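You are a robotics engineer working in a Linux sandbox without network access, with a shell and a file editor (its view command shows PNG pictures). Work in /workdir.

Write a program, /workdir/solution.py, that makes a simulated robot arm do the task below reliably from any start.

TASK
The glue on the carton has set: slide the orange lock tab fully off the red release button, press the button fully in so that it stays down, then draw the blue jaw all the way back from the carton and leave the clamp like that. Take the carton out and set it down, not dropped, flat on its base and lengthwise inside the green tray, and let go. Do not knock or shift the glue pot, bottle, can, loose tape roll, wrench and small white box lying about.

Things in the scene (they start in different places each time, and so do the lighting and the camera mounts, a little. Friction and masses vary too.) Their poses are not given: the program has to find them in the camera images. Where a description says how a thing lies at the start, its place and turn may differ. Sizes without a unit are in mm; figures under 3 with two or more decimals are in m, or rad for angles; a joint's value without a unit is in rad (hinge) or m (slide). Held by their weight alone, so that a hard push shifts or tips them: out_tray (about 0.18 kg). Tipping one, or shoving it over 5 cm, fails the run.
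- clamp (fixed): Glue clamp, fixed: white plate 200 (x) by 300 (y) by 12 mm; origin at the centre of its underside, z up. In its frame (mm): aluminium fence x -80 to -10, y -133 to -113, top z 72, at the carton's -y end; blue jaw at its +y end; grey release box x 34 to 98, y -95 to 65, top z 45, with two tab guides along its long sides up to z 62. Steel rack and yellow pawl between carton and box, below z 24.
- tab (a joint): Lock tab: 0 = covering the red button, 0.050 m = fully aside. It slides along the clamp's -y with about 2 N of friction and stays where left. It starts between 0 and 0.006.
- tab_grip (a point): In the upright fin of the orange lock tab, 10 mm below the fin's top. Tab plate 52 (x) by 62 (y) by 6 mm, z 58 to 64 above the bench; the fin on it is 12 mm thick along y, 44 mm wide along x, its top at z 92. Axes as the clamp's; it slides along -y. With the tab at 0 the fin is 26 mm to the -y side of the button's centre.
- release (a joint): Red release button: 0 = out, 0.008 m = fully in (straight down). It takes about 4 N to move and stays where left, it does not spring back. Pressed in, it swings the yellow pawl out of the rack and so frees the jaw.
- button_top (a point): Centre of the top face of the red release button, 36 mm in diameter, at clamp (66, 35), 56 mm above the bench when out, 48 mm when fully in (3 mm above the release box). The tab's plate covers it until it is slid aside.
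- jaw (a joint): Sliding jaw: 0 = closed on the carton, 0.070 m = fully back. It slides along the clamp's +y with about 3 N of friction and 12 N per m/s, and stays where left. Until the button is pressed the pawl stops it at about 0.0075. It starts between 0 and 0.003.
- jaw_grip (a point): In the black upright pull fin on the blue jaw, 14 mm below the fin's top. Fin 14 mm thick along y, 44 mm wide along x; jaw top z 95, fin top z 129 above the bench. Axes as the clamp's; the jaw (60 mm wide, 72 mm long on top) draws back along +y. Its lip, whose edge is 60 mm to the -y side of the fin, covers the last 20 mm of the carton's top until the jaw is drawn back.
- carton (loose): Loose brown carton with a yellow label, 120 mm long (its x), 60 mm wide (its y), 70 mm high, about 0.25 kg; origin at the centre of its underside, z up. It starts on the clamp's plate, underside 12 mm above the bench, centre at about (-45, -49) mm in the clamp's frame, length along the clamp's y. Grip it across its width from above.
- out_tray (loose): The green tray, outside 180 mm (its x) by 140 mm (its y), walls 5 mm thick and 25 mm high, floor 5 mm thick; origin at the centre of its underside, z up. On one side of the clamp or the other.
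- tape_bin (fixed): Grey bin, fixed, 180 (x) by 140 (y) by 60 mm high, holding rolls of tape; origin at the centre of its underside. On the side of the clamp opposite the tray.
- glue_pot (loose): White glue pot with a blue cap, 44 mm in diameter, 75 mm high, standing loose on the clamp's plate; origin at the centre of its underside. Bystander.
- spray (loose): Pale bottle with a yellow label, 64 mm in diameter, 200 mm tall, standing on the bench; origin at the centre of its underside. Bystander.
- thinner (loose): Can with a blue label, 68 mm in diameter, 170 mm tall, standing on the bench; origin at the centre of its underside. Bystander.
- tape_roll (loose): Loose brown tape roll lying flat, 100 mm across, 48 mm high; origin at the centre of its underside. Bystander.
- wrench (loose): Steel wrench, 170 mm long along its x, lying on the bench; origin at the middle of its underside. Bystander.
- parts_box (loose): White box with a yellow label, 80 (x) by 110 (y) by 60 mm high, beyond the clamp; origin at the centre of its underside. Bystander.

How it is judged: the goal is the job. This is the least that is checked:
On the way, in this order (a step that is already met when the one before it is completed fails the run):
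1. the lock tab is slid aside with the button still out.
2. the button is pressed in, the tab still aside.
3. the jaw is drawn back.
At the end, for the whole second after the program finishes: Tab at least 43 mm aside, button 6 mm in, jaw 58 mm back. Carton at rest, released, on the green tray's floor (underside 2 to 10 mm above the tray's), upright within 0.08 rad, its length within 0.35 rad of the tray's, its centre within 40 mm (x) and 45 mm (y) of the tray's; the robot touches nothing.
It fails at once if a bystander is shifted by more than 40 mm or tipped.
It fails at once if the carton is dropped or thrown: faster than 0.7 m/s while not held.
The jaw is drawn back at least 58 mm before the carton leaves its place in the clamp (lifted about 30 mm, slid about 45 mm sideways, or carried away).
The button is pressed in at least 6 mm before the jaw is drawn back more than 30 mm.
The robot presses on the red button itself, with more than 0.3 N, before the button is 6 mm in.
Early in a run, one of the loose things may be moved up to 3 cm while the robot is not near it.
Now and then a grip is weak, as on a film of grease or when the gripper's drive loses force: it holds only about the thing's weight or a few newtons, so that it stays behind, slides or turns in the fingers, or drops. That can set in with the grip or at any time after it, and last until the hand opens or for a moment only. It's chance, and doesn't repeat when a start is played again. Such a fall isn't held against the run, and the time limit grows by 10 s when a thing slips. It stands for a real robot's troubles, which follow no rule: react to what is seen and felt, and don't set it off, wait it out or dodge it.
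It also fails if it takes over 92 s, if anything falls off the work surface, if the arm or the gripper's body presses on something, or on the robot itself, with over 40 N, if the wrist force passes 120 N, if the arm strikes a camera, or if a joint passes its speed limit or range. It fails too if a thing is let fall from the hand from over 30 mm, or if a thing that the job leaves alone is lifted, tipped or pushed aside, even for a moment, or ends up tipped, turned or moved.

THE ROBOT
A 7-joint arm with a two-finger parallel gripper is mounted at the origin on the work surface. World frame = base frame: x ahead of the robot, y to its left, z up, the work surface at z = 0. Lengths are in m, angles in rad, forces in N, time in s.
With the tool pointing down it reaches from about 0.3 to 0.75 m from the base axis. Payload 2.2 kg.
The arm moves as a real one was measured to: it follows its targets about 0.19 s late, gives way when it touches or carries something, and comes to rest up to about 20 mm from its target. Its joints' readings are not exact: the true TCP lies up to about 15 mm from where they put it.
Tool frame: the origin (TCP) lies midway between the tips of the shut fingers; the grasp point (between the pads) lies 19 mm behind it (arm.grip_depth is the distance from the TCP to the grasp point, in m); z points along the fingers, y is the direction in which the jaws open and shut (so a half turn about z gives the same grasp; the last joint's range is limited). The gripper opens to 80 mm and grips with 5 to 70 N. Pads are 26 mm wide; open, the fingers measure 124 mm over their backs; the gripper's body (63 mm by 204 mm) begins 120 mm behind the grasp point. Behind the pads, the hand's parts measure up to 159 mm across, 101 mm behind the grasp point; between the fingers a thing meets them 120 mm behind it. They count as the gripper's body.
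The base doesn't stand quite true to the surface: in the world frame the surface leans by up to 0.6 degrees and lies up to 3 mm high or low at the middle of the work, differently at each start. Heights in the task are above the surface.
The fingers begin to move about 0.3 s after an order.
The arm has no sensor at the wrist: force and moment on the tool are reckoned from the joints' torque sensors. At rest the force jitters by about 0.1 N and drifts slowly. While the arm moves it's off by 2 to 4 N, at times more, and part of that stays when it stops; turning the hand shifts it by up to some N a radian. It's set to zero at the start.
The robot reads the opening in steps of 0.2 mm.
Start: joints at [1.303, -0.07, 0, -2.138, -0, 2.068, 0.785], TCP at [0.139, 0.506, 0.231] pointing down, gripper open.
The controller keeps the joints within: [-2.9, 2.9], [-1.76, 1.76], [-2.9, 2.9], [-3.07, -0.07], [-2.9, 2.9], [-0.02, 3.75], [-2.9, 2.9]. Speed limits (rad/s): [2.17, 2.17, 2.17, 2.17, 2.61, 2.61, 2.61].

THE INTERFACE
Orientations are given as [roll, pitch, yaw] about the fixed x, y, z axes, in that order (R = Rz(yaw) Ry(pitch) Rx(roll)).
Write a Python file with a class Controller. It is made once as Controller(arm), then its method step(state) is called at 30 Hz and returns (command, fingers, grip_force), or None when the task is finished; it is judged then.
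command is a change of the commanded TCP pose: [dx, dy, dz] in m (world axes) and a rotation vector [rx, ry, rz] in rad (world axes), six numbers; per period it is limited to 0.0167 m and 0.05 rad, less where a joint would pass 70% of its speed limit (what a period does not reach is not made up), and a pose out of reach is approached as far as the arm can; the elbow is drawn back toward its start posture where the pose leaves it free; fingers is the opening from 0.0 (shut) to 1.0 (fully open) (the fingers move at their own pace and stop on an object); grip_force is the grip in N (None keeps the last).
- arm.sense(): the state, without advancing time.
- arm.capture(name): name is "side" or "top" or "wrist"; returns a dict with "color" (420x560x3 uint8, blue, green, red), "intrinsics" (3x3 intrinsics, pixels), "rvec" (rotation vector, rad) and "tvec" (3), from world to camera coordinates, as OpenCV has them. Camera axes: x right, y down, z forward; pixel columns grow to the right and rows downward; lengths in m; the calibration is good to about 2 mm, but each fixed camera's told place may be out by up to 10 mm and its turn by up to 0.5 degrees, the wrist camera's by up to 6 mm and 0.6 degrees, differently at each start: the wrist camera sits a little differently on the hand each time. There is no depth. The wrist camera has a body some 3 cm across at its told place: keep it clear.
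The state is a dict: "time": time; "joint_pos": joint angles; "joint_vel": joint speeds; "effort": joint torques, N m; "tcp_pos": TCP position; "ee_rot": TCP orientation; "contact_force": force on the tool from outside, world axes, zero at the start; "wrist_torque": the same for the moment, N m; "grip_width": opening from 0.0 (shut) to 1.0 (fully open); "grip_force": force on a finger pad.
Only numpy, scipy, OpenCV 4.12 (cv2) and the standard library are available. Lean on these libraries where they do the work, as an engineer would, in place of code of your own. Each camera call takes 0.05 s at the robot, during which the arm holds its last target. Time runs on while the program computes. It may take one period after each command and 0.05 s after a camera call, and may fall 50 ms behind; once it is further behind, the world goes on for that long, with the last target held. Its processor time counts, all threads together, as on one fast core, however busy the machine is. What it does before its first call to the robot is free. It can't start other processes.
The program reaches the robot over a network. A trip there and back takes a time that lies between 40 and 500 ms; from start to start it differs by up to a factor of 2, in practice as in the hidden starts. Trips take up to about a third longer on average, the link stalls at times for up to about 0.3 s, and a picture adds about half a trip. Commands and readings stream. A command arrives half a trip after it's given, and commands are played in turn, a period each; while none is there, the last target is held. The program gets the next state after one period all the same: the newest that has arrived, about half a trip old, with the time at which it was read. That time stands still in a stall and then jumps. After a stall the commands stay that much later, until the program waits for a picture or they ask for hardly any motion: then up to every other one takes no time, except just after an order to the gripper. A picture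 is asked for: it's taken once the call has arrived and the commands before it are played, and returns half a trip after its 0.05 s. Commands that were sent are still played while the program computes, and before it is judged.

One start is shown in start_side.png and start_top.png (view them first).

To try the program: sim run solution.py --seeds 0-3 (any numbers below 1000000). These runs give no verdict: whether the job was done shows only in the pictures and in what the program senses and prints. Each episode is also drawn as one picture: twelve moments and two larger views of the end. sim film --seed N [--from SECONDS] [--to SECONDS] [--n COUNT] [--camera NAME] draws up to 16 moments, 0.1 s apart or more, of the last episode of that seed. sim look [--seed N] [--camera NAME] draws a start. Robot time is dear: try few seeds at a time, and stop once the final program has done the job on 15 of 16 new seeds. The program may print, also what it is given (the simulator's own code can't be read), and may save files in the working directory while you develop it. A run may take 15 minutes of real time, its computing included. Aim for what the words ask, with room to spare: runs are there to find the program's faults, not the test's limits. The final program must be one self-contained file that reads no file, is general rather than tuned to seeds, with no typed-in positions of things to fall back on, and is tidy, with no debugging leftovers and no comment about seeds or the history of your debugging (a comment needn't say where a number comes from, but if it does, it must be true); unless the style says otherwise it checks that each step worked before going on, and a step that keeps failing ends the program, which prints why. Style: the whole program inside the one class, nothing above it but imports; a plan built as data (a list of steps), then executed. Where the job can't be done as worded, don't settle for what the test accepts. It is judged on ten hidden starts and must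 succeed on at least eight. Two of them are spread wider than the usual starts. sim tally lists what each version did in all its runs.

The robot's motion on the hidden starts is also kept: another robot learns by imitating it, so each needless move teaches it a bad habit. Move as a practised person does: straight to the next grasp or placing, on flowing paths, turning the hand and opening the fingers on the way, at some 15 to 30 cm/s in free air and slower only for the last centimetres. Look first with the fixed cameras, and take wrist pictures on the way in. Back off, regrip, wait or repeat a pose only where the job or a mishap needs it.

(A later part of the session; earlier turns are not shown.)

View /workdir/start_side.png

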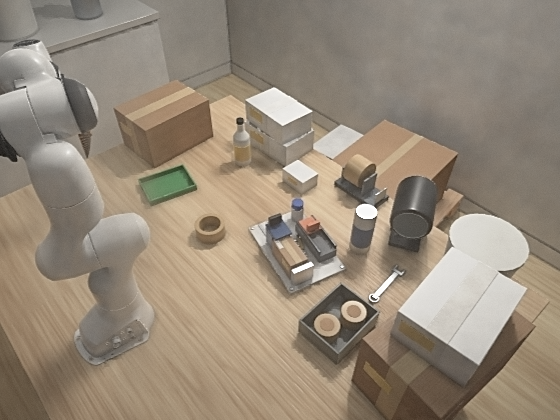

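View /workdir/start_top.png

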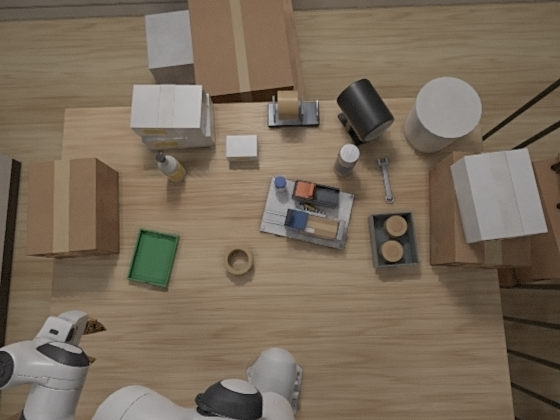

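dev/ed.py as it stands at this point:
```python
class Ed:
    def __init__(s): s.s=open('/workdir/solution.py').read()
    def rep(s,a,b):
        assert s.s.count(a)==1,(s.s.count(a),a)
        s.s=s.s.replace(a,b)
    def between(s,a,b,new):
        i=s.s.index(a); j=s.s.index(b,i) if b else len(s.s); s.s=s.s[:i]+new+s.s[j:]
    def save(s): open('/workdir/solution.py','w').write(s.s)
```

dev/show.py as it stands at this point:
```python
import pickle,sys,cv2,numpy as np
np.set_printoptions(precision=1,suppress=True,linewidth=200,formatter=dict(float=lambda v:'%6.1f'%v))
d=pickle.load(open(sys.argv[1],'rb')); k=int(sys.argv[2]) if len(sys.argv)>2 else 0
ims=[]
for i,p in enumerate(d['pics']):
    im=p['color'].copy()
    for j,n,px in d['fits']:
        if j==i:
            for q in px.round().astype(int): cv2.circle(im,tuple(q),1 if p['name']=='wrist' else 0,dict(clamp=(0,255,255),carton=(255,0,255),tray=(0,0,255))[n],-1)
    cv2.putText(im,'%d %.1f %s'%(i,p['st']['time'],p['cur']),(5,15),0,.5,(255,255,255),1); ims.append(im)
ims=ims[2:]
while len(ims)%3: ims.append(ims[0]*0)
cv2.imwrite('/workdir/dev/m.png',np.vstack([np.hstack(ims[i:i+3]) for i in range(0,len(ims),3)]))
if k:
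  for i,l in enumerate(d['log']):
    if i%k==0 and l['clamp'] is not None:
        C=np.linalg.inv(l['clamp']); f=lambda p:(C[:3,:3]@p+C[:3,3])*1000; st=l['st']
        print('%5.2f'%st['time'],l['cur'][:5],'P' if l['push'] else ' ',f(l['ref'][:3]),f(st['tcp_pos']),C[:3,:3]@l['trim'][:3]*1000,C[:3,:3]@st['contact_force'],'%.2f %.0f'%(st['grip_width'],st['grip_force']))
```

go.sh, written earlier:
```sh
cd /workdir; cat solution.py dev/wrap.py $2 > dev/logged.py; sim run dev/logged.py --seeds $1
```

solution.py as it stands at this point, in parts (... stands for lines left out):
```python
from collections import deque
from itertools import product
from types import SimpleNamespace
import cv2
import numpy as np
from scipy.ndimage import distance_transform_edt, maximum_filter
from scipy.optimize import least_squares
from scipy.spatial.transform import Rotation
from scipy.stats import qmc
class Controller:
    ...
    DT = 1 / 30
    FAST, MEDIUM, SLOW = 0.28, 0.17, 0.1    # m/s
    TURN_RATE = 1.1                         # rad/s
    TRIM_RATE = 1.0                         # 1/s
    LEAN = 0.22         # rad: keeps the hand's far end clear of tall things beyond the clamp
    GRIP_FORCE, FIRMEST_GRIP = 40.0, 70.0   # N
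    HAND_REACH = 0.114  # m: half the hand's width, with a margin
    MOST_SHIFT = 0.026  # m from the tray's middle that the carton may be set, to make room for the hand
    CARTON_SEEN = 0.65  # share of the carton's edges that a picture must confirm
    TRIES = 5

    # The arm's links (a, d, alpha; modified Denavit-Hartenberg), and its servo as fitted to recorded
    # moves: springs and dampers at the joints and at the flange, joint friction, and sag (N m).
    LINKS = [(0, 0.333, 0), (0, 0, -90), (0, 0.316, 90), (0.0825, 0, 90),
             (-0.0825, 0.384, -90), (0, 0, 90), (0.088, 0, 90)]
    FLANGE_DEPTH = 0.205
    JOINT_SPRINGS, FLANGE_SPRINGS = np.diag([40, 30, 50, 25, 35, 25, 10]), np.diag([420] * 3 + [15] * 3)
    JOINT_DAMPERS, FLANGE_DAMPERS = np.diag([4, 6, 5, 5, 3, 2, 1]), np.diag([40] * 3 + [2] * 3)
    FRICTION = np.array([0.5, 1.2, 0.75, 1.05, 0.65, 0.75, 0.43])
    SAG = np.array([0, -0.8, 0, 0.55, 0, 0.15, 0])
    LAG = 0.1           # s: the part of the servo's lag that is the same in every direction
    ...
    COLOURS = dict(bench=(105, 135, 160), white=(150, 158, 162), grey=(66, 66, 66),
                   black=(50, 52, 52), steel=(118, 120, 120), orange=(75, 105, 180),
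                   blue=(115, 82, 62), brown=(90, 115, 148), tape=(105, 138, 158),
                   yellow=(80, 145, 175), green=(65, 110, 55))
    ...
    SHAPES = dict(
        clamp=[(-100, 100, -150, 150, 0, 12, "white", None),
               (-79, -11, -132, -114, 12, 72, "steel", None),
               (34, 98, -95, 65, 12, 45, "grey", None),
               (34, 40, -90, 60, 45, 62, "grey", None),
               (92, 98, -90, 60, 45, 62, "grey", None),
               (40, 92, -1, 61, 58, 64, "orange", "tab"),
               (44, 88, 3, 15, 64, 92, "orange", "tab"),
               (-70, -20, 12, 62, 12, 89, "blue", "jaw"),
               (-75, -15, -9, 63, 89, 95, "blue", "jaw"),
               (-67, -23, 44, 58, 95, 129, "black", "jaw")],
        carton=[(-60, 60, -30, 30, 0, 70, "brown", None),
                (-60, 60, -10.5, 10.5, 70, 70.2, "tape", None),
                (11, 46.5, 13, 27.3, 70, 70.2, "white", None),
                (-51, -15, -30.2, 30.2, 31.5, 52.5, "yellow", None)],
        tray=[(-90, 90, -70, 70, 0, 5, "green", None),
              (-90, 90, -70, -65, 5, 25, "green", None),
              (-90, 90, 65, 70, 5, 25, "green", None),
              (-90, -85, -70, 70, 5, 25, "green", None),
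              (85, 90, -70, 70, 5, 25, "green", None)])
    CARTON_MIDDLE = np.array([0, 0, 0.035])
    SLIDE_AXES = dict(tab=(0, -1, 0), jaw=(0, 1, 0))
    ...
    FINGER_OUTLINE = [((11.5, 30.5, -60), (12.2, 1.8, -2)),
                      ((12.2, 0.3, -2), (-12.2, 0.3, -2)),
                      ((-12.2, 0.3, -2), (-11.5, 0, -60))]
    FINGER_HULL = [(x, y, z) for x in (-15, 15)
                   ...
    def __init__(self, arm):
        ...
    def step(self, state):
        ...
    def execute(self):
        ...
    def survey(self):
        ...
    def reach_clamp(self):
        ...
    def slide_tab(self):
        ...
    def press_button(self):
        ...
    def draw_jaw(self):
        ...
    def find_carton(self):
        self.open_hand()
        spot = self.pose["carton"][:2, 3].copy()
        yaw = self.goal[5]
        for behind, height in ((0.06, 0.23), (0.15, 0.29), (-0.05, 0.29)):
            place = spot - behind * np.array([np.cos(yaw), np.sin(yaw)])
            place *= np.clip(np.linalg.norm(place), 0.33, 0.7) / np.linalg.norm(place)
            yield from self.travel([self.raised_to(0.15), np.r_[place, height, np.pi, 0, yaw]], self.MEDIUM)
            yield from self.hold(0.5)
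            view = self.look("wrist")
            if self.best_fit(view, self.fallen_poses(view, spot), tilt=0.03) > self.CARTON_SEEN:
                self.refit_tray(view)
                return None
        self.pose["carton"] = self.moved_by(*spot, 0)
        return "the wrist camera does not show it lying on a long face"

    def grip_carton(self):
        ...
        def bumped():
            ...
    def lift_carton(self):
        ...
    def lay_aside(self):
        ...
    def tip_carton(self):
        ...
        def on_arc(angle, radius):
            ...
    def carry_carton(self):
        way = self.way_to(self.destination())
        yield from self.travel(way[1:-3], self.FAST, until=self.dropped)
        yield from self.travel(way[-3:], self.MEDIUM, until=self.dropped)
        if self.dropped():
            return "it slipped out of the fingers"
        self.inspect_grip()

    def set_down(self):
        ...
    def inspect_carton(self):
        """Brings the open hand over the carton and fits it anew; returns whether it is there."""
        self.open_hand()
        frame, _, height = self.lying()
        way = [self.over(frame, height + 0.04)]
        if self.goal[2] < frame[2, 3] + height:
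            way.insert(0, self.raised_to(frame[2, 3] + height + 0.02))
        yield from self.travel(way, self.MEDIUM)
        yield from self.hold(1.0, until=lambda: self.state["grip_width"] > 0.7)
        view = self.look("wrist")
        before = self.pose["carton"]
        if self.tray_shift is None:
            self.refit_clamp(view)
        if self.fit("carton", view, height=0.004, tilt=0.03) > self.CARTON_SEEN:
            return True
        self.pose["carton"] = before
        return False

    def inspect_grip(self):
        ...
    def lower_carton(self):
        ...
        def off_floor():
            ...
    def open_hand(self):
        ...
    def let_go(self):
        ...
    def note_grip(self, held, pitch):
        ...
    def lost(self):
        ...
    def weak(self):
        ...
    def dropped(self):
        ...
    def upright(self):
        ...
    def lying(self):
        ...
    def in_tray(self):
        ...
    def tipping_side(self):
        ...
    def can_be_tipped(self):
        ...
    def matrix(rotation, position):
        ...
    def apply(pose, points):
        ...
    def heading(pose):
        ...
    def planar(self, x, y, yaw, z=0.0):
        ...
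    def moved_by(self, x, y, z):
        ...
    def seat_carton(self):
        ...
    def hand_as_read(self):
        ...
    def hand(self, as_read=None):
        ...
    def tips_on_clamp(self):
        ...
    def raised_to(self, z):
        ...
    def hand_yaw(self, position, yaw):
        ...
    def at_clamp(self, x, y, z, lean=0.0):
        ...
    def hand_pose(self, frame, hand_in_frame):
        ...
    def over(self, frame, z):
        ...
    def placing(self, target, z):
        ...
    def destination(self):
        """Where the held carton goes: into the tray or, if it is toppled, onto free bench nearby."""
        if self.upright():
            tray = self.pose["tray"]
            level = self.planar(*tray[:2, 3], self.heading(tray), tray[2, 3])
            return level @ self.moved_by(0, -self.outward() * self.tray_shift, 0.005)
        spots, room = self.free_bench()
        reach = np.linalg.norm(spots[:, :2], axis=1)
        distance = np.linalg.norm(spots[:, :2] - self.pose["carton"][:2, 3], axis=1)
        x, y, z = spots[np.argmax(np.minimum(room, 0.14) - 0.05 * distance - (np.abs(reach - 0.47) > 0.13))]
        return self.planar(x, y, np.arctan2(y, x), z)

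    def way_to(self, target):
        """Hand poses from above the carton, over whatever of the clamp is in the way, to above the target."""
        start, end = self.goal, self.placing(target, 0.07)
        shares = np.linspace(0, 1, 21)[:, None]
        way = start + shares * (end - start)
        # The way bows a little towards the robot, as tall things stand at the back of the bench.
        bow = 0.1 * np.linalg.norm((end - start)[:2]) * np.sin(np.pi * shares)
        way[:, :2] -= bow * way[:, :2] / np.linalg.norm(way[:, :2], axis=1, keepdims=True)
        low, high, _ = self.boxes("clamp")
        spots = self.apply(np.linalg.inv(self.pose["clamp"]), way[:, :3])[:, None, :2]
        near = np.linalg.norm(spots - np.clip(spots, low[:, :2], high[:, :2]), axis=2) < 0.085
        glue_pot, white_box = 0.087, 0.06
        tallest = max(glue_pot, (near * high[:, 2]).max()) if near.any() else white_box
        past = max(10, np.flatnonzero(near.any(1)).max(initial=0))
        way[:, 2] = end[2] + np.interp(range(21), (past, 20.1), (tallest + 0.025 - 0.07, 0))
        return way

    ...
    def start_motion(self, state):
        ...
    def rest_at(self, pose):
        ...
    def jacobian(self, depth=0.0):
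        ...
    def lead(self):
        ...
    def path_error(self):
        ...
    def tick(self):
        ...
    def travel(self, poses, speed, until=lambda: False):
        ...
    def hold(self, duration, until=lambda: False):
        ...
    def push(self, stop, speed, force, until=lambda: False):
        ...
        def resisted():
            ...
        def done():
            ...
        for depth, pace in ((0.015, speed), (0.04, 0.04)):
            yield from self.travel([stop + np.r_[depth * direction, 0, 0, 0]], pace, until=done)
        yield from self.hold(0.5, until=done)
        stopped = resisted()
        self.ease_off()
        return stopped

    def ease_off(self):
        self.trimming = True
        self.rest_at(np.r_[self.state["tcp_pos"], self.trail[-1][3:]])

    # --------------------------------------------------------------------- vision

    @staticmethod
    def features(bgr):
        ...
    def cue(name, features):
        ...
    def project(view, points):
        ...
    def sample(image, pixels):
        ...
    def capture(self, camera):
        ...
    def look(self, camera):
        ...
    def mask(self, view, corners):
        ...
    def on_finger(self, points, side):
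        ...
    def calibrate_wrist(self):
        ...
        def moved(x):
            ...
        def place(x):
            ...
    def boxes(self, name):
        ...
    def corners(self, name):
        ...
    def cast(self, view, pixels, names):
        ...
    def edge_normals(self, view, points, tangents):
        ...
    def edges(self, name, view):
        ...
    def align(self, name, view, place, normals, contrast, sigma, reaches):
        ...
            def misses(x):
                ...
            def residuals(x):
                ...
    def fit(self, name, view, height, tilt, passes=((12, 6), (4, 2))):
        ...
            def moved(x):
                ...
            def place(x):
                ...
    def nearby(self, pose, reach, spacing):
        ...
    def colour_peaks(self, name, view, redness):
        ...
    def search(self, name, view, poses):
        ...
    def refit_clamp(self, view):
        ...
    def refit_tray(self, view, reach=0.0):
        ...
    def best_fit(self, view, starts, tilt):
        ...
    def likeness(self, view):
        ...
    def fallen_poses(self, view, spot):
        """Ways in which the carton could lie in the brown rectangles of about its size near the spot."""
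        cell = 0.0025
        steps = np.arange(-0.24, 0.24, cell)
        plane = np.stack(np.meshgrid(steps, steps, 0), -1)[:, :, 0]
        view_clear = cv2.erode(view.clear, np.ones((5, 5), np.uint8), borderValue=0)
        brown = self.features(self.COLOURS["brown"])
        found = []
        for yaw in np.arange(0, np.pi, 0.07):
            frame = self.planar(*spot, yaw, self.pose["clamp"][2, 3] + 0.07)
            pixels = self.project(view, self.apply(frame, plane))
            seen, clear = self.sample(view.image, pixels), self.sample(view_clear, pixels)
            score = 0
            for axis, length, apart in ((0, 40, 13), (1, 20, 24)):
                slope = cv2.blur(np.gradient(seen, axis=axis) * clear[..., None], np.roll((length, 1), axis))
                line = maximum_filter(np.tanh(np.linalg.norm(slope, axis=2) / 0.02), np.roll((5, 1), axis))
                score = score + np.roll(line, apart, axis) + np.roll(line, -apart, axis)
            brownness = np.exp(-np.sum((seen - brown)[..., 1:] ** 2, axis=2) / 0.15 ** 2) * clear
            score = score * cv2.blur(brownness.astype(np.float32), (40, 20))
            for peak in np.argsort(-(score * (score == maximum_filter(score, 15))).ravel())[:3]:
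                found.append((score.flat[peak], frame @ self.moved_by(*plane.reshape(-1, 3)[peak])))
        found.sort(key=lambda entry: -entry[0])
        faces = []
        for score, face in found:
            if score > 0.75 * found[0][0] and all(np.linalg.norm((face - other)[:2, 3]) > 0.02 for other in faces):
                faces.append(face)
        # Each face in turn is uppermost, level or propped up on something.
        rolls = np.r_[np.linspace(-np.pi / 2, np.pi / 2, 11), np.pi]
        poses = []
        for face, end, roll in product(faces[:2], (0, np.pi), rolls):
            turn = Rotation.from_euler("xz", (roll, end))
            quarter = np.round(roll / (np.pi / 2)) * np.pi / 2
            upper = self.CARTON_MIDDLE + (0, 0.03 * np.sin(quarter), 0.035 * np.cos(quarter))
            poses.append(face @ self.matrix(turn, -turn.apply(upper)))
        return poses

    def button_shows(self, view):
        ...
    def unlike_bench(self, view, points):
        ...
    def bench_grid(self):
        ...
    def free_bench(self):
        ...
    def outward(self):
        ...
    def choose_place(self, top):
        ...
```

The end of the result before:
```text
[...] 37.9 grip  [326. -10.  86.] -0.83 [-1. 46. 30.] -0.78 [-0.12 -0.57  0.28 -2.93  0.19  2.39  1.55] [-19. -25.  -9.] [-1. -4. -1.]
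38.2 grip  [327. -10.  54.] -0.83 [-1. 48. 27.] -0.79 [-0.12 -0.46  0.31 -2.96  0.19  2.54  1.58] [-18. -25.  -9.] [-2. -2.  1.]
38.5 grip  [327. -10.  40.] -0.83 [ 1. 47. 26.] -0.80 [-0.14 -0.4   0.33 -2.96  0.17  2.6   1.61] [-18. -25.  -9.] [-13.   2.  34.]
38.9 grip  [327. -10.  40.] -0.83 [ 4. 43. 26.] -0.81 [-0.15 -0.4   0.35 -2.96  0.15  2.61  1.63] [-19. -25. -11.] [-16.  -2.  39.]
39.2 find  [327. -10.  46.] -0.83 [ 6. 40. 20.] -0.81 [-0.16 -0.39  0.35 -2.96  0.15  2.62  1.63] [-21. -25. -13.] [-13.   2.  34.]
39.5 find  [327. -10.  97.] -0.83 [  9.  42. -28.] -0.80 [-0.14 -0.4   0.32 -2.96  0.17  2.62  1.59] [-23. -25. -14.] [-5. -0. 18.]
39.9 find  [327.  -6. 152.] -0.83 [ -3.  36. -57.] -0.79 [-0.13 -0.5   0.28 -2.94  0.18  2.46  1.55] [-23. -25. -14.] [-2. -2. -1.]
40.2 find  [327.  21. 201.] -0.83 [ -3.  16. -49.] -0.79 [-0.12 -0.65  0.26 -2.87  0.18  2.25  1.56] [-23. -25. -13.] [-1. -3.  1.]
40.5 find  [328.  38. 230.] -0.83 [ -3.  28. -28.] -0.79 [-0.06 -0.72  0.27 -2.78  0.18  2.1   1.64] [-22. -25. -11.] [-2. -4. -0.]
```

```bash
cd /workdir/dev && cat p.py; cat > e20.py <<'E'
from ed import Ed
e=Ed()
e.rep('''    CARTON_SEEN = 0.65  # share of the carton's edges that a picture must confirm
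    TRIES = 5
''','''    CARTON_SEEN = 0.65  # share of the carton's edges that a picture must confirm
    CARTON_FOUND = 0.72     # the same, when its pose is not known beforehand
    NEAREST = 0.39      # m from the base axis: any closer, the elbow comes to its limit
    TRIES = 6
''')
e.rep('''np.clip(np.linalg.norm(place), 0.33, 0.7) / np.linalg.norm(place)''','''np.clip(np.linalg.norm(place), 0.35, 0.7) / np.linalg.norm(place)''')
e.rep('''tilt=0.03) > self.CARTON_SEEN:
                self.refit_tray(view)''','''tilt=0.03) > self.CARTON_FOUND:
                self.refit_tray(view)''')
e.rep('''        yield from self.travel(way, self.MEDIUM)
        yield from self.hold(1.0, until=lambda: self.state["grip_width"] > 0.7)
''','''        yield from self.travel(way, self.MEDIUM)
        yield from self.catch_up()
        yield from self.hold(1.0, until=lambda: self.state["grip_width"] > 0.7)
''')
e.rep('''        yield from self.travel(way[-3:], self.MEDIUM, until=self.dropped)
        if self.dropped():
''','''        yield from self.travel(way[-3:], self.MEDIUM, until=self.dropped)
        yield from self.catch_up()
        if self.dropped():
''')
e.rep('''        x, y, z = spots[np.argmax(np.minimum(room, 0.14) - 0.05 * distance - (np.abs(reach - 0.47) > 0.13))]
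''','''        awkward = (reach < self.NEAREST) | (reach > 0.62)
        x, y, z = spots[np.argmax(np.minimum(room, 0.14) - 0.05 * distance - awkward)]
''')
e.rep('''        way[:, :2] -= bow * way[:, :2] / np.linalg.norm(way[:, :2], axis=1, keepdims=True)
''','''        reach = np.linalg.norm(way[:, :2], axis=1, keepdims=True)
        way[:, :2] *= np.maximum(reach - bow, min(self.NEAREST, reach[0, 0], reach[-1, 0])) / reach
''')
e.rep('''    def ease_off(self):
''','''    def catch_up(self):
        """Makes up motion that the arm left out at a joint's limit, if there is any."""
        def on_path():
            return np.linalg.norm(self.path_error()[:3]) < 0.012

        yield from self.hold(0.9, until=on_path)
        if not on_path():
            goal, miss = self.goal, self.path_error()[:3]
            self.sent = (self.sent[0] - miss, self.sent[1])
            self.rest_at(goal - np.r_[miss, 0, 0, 0])
            yield from self.travel([goal], self.MEDIUM)

    def ease_off(self):
''')
e.rep('''        rolls = np.r_[np.linspace(-np.pi / 2, np.pi / 2, 11), np.pi]
''','''        rolls = np.linspace(-np.pi, np.pi, 20, endpoint=False)
''')
e.save()
E
python3 e20.py && python3 p.py ../data/run_22353_1932.pkl; python3 - <<'E'
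import pickle,numpy as np,glob,os
from scipy.spatial.transform import Rotation as R
for f in sorted(glob.glob('/workdir/data/run_*.pkl'),key=os.path.getmtime)[-20:]:
    d=pickle.load(open(f,'rb')); L=d['log']; out=[]
    for p in d['pics']:
        if p['name']=='wrist' and p['cur'][:4] in('grip','carr') and p['i']<len(L):
            i=p['i']; T=np.array([l['ref'][:3] for l in L[i-14:i]]); T=np.linspace(T[:-1],T[1:],6).reshape(-1,3)
            out.append(round(1000*np.linalg.norm(T-L[i]['st']['tcp_pos'],axis=1).min()))
    print(f[-15:],out)
E
```

```text
from off import *
out=[]
for f in sorted(glob.glob('../data/run_2128*'))+['../data/run_21416_17932.pkl']+sorted(glob.glob('../data/run_208[45][25]*'))+sorted(glob.glob('../data/run_2145*'))[:2]+sys.argv[1:]:
    d=pickle.load(open(f,'rb')); P=d['pics']; p=([p for p in P if p['cur'][:4]=='find' and p['name']=='wrist' and p['i']>5] or [P[-1]])[0]
    a=Arm(); a.pic=dict(wrist=p); a.st=p['st']; c=Controller(a); c.state=a.st; c.twist=d['twist']; c.mount=d['mount']; c.told_mount=d['told']; c.pose=dict(p['pose']); c.slide=p['slide']
    v=c.look('wrist'); t=time.time(); S=c.fallen_poses(v,a.st['tcp_pos'][:2]); t1=time.time(); q=c.best_fit(v,S,.03)
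    print(f[-14:],'%.2f  %.1fs %.1fs'%(q,t1-t,time.time()-t1),show(c.pose['carton']),c.upright(),show(c.lying()[0]))
    im=draw(c,v,p['color'],['carton'],1)
    for s in S[::16]: cv2.circle(im,tuple(c.project(v,c.apply(s,np.array([0,0,.07]))).astype(int)),4,(255,0,0),-1)
    out.append(im)
while len(out)%3: out.append(out[0]*0)
cv2.imwrite('m.png',np.vstack([np.hstack(out[i:i+3]) for i in range(0,len(out),3)]))
1282_13830.pkl 0.87  1.2s 3.9s [ 435.6 -137.2    0.9  -13.2   23.6  870.2] True [ 435.8 -136.2    0.9    0.     0.   870.2]
1283_13829.pkl 0.88  1.1s 3.7s [  462.6   -87.     38.  -1592.5    63.9  2081.1] False [ 432.1 -104.1    7.3    0.     0.  2081.1]
1285_13834.pkl 0.83  1.0s 3.4s [  457.2   270.6    65.9 -1562.9    23.9    82.2] False [454.4 305.5  36.2   0.    0.   82.2]
1286_13832.pkl 0.87  0.5s 1.9s [ 477.4 -242.9   37.8 -881.5   -9.   191. ] False [ 468.6 -197.7   36.9  689.3   -9.   191. ]
1416_17932.pkl 0.97  1.0s 2.0s [ 615.4  -46.    17.7   38.3   44.8 2139.5] True [ 615.7  -44.    17.6    0.     0.  2139.5]
20845_8801.pkl 0.91  0.8s 2.4s [ 572.2  -88.8   63.  1602.5   44.8 1835. ] False [ 606.   -79.7   31.9    0.     0.  1835. ]
20852_8804.pkl 0.88  0.9s 3.2s [ 519.2   -3.6   60.9 1577.3  -59.1 1326.7] False [ 553.1  -12.1   30.7    0.     0.  1326.7]
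20852_8806.pkl 0.85  1.0s 3.8s [ 524.8   86.1   62.8 1592.9   25.6 1445.5] False [ 559.5   81.7   32.     0.     0.  1445.5]
1451_19336.pkl 1.00  1.0s 3.1s [ 382.1 -322.7    8.8  -15.3   35.    53.1] True [ 383.3 -322.1    8.7    0.     0.    53.1]
1453_19404.pkl 1.00  1.1s 3.7s [408.5 280.4  11.9  36.8  23.9  31.9] True [409.4 279.1  11.9   0.    0.   31.9]
22353_1932.pkl 0.42  0.7s 2.8s [  343.7   185.5    79.2 -2837.8    32.5   178.4] False [337.9 205.8  12.5 303.8  32.5 178.4]
21286_13832.pkl [1, 3]
21400_17930.pkl [1, 4]
21402_17931.pkl [0, 8]
21404_17933.pkl [11, 4]
21416_17932.pkl [1]
21451_19336.pkl [4, 4]
21453_19404.pkl [1, 1]
21465_19425.pkl [1, 6]
21479_21285.pkl []
21512_21288.pkl [1, 8]
21514_21521.pkl [1, 5]
21517_21793.pkl [1, 3]
22075_31401.pkl [2, 1]
22078_31400.pkl [0, 2]
22085_31399.pkl [1, 1]
_22282_1933.pkl [0, 5]
_22293_1930.pkl [1, 0, 4]
_22331_1931.pkl [1, 1, 1, 4]
_22353_1932.pkl [1, 3, 33, 47, 47]
_22409_6174.pkl [1, 1]
```

```bash
cd /workdir && cat > dev/stay.py <<'E'
Logged=Controller
class Controller(Logged):
    """Test only: the fingers are eased apart as the first lift begins, so the carton stays behind."""
    t0=None
    def step(s,st):
        c=super().step(st)
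        if c is None: return c
        if s.t0 is None and s.cur.startswith('lift'): s.t0=st['time']
        if s.t0 is not None and st['time']<s.t0+1.0 and s.holding: return c[0],0.85,c[2]
        return c
E
bash dev/go.sh 7 dev/drop.py; bash dev/go.sh 42 dev/stay.py
```

```text
seed 7: ran (65.22 s, 5.49 s of it while the program computed)
  peaks (forces smoothed over 0.04 s; joint_speed as a share of its limit): {'wrist_N': 18.36, 'joint_speed': 0.6}
  printed:
       fit clamp top 0.92 cpu 0.06 [505.1 102.1  -0.2] [   0.1   -0.8 -162. ] d [ 3.6 -3.4 -0.2]
       fit tray top 1.00 cpu 0.04 [483.2 374.7   0.6] [   -0.2     0.1 -3111.6] d [-4.8 -3.3  0.6]
    0.0 done find the clamp and the tray None {'tab': 6.9, 'jaw': 1.1}
       fit clamp wrist 0.85 cpu 0.10 [523.7  99.6   8.2] [  -9.2  -38.  -120.2] d [2.6 5.5 8.3]
    2.6 done reach over the clamp None {'tab': 6.9, 'jaw': 2.0}
       fit clamp wrist 0.72 cpu 0.07 [512.3 103.6   9.3] [   7.7   -8.2 -154.5] d [1.1 1.7 3.6]
    4.9 done slide the tab aside None {'tab': 50.2, 'jaw': 3.3}
    6.3 done press the button None {'tab': 50.2, 'jaw': 3.3}
    8.7 done draw the jaw back None {'tab': 50.2, 'jaw': 70.0}
       fit clamp wrist 0.82 cpu 0.05 [513.5 102.7   7.5] [  12.1   -4.1 -163. ] d [ 1.3 -0.9 -1.9]
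       fit carton wrist 1.00 cpu 0.04 [458.8  61.7  19.3] [   7.7   -2.4 1419.1] d [-0.1  1.   1.6]
       fit tray top 1.00 cpu 0.08 [475.2 366.3   9. ] [   -1.1     0.3 -3113.2] d [-2.2 -2.2  2.5]
    11.7 done grip the carton None {'tab': 50.7, 'jaw': 71.0}
    forced drop after 1.6
    12.5 done lift the carton None {'tab': 50.7, 'jaw': 71.0}
    13.9 done carry the carton to the tray it slipped out of the fingers {'tab': 50.7, 'jaw': 71.0}
    13.9 s: could not carry the carton to the tray: it slipped out of the fingers.
       best 0.66 [426. 256.  43.] [-1.24 -0.02 -0.01]
       best 0.96 [427. 272.  78.] [-2.81 -0.02 -0.02]
       fit tray wrist 0.77 cpu 0.04 [477.8 356.7   8.9] [  -1.2   -0.1 2941.4] d [ 2.7 -9.6 -0.1]
    17.9 done find the carton again None {'tab': 50.7, 'jaw': 71.0}
       fit carton wrist 0.66 cpu 0.06 [426.7 275.4  88. ] [-2816.5   -45.9    12.9] d [-0.3  3.6  9.9]
    21.5 done grip the carton None {'tab': 50.7, 'jaw': 71.0}
    22.5 done lift the carton the grip gave way {'tab': 50.7, 'jaw': 71.0}
    22.5 s: could not lift the carton: the grip gave way.
       fit carton wrist 0.98 cpu 0.05 [423.2 274.8  87.2] [-2798.1   -54.2    10.4] d [-3.5 -0.6 -0.8]
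    24.7 done grip the carton None {'tab': 50.7, 'jaw': 71.0}
    25.5 done lift the carton None {'tab': 50.7, 'jaw': 71.0}
       fit carton wrist 1.00 cpu 0.06 [ 362.3 -139.9  188.8] [-3076.8    -5.5  -433.7] d [ 0.4 -0.3  0. ]
       fit tray wrist 0.00 cpu 0.01 [477.8 356.7   8.9] [  -1.2   -0.1 2941.4] d [0. 0. 0.]
    29.8 done lay the toppled carton on free bench None {'tab': 50.7, 'jaw': 71.0}
       fit carton wrist 1.00 cpu 0.04 [ 356.3 -187.5   73. ] [-3117.9    27.5  -483.1] d [ 1.2 -1.1 -1.1]
    34.8 done tip the carton onto its base None {'tab': 50.7, 'jaw': 71.0}
       best 0.91 [ 315. -255.   33.] [-1.56 -0.01 -0.5 ]
       fit tray wrist 0.00 cpu 0.00 [477.8 356.7   8.9] [  -1.2   -0.1 2941.4] d [0. 0. 0.]
    36.9 done find the carton again None {'tab': 50.7, 'jaw': 71.0}
       fit carton wrist 0.96 cpu 0.07 [ 317.4 -254.4   32.3] [-1551.8     1.7  -497.8] d [ 1.9  0.9 -0.3]
    43.2 done tip the carton onto its base None {'tab': 50.7, 'jaw': 71.0}
       best 0.90 [ 307. -272.    1.] [ 0.03  0.03 -0.51]
       fit tray wrist 0.00 cpu 0.01 [477.8 356.7   8.9] [  -1.2   -0.1 2941.4] d [0. 0. 0.]
    45.5 done find the carton again None {'tab': 50.7, 'jaw': 71.0}
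       fit carton wrist 0.93 cpu 0.05 [ 308.3 -270.5    1.3] [  26.1   45.4 -506.9] d [1.2 1.1 0.5]
    50.2 done grip the carton None {'tab': 50.7, 'jaw': 71.0}
    51.2 done lift the carton None {'tab': 50.7, 'jaw': 71.0}
       fit carton wrist 0.96 cpu 0.06 [470.1 328.8 151.2] [  35.1   74.6 -201.1] d [4.  0.1 2.6]
       fit tray wrist 0.31 cpu 0.07 [480.9 356.1   8.9] [  -1.2   -0.1 2943.8] d [ 3.1 -0.6  0. ]
    54.4 done carry the carton to the tray None {'tab': 50.7, 'jaw': 71.0}
       fit carton wrist 0.86 cpu 0.06 [479.7 359.   36.8] [  32.5   32.3 -191.9] d [1.3 0.5 0.7]
       fit tray wrist 0.28 cpu 0.06 [481.2 356.    8.9] [  -1.2   -0.1 2949.9] d [ 3.3 -0.7  0. ]
    55.8 done set the carton down it met something before it was down {'tab': 50.7, 'jaw': 71.0}
    55.8 s: could not set the carton down: it met something before it was down.
       fit carton wrist 0.89 cpu 0.07 [471.1 333.9  35.7] [  36.2   32.3 -189.4] d [-0.   0.6 -0.3]
       fit tray wrist 0.33 cpu 0.06 [481.3 356.    8.9] [  -1.2   -0.1 2951.4] d [ 3.5 -0.7  0. ]
    57.4 done set the carton down it met something before it was down {'tab': 50.7, 'jaw': 71.0}
    57.4 s: could not set the carton down: it met something before it was down.
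       fit carton wrist 0.85 cpu 0.07 [472.1 339.7  36.5] [  22.8   56.2 -197.5] d [1.  0.1 2.6]
       fit tray wrist 0.34 cpu 0.05 [481.3 356.    8.9] [  -1.2   -0.1 2950.4] d [ 3.5 -0.7  0. ]
    58.9 done set the carton down it met something before it was down {'tab': 50.7, 'jaw': 71.0}
    58.9 s: could not set the carton down: it met something before it was down.
       fit carton wrist 0.85 cpu 0.05 [469.2 332.5  36.5] [  29.4   52.2 -194.6] d [-0.2  0.5  0.2]
       fit tray wrist 0.33 cpu 0.04 [481.2 356.    8.9] [  -1.2   -0.1 2951.5] d [ 3.4 -0.7  0. ]
    60.4 done set the carton down it met something before it was down {'tab': 50.7, 'jaw': 71.0}
    60.4 s: could not set the carton down: it met something before it was down.
       fit carton wrist 0.84 cpu 0.05 [471.  340.8  36.7] [  32.7   52.2 -195.6] d [0.  0.8 0.1]
       fit tray wrist 0.30 cpu 0.03 [481.3 356.    8.9] [  -1.2   -0.1 2952.7] d [ 3.5 -0.7  0. ]
    61.9 done set the carton down it met something before it was down {'tab': 50.7, 'jaw': 71.0}
    61.9 s: could not set the carton down: it met something before it was down.
       fit carton wrist 0.85 cpu 0.05 [469.5 332.5  36.4] [  29.5   56.5 -197.2] d [-0.3  0.6 -0. ]
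       fit tray wrist 0.33 cpu 0.04 [481.2 356.    8.9] [  -1.2   -0.1 2950.7] d [ 3.4 -0.7  0. ]
    63.3 done set the carton down it met something before it was down {'tab': 50.7, 'jaw': 71.0}
    63.3 s: could not set the carton down: it met something before it was down.
    Giving up: 6 tries to set the carton down have not got the job done.
    /workdir/data/run_22765_7769.pkl [ 28.  26. -42.] [ 6. -0.  6.] shift 0.018199999999999997
seed 7 drawn, picture: /workdir/pics/film_34_7.png
1 run
seed 42: ran (23.18 s, 0.11 s of it while the program computed)
  peaks (forces smoothed over 0.04 s; joint_speed as a share of its limit): {'wrist_N': 20.8, 'joint_speed': 0.37}
  printed:
       fit clamp top 0.89 cpu 0.10 [ 529.4 -127.7   -0.2] [ -0.5  -0.2 156.6] d [ 4.3 -2.6 -0.2]
       fit tray top 0.99 cpu 0.08 [519.9 388.7   0.6] [  -0.2   -0.1 2979.2] d [-4.1  0.7  0.6]
    0.0 done find the clamp and the tray None {'tab': -0.1, 'jaw': 2.8}
       fit clamp wrist 0.81 cpu 0.08 [ 544.3 -129.     6.3] [-20.2 -21.  200.5] d [-1.1  6.7  6.5]
    3.1 done reach over the clamp None {'tab': 6.0, 'jaw': 3.2}
       fit clamp wrist 0.63 cpu 0.08 [ 534.6 -127.6    4.1] [  1.6  -4.4 165.8] d [ 1.6 -0.2  1. ]
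    5.3 done slide the tab aside None {'tab': 50.9, 'jaw': 3.8}
    6.8 done press the button None {'tab': 50.9, 'jaw': 3.8}
    9.4 done draw the jaw back None {'tab': 50.9, 'jaw': 70.0}
       fit clamp wrist 0.90 cpu 0.10 [ 533.6 -128.1    5.9] [  8.9  -6.1 159.2] d [-1.  -0.5  1.8]
       fit carton wrist 0.97 cpu 0.08 [ 491.4 -186.6   15.5] [  19.5   21.2 1738.3] d [-4.8 -3.8  0.4]
       fit tray top 1.00 cpu 0.08 [533.7 369.2   6.4] [  -1.1   -0.2 2966.2] d [-1.9 -1.8  2.5]
    12.3 done grip the carton None {'tab': 50.5, 'jaw': 72.0}
    13.0 done lift the carton the grip gave way {'tab': 50.5, 'jaw': 72.0}
    13.0 s: could not lift the carton: the grip gave way.
       fit carton wrist 0.96 cpu 0.06 [ 490.5 -185.1   17.5] [  21.2    9.9 1741.5] d [-0.9  1.5  2. ]
    15.1 done grip the carton None {'tab': 50.5, 'jaw': 72.0}
    16.0 done lift the carton None {'tab': 50.5, 'jaw': 72.0}
       fit carton wrist 0.90 cpu 0.09 [517.  309.3  93.3] [   3.7   -3.7 2833.3] d [ 0.1  1.6 -0.6]
       fit tray wrist 0.92 cpu 0.07 [537.2 376.5   6.9] [  -1.2   -0.2 2968.8] d [3.5 7.2 0.5]
    18.4 done carry the carton to the tray None {'tab': 50.5, 'jaw': 72.0}
       fit carton wrist 0.97 cpu 0.04 [538.8 373.7  14.2] [   1.6   11.4 2963.9] d [ 0.7 -0.  -0.3]
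       fit tray wrist 1.00 cpu 0.03 [535.8 373.3  14.5] [  -0.9   -1.3 2962.4] d [-1.3 -3.2  7.6]
    21.4 done set the carton down None {'tab': 50.5, 'jaw': 72.0}
    21.4 s: the clamp is open and the carton stands in the tray.
    /workdir/data/run_22833_9232.pkl [ 17.  23. -44.] [4. 0. 3.] shift 0.0
seed 42 drawn, picture: /workdir/pics/film_35_42.png
1 run
```

```bash
cd /workdir && python3 dev/show.py data/run_22765_7769.pkl && python3 -c "
import cv2
m=cv2.imread('dev/m.png'); print(m.shape); cv2.imwrite('dev/m.png',cv2.resize(m[:420*6],None,fx=.8,fy=.8,interpolation=cv2.INTER_AREA))"
```

View /workdir/dev/m.png

```text
(3360, 1680, 3)
```

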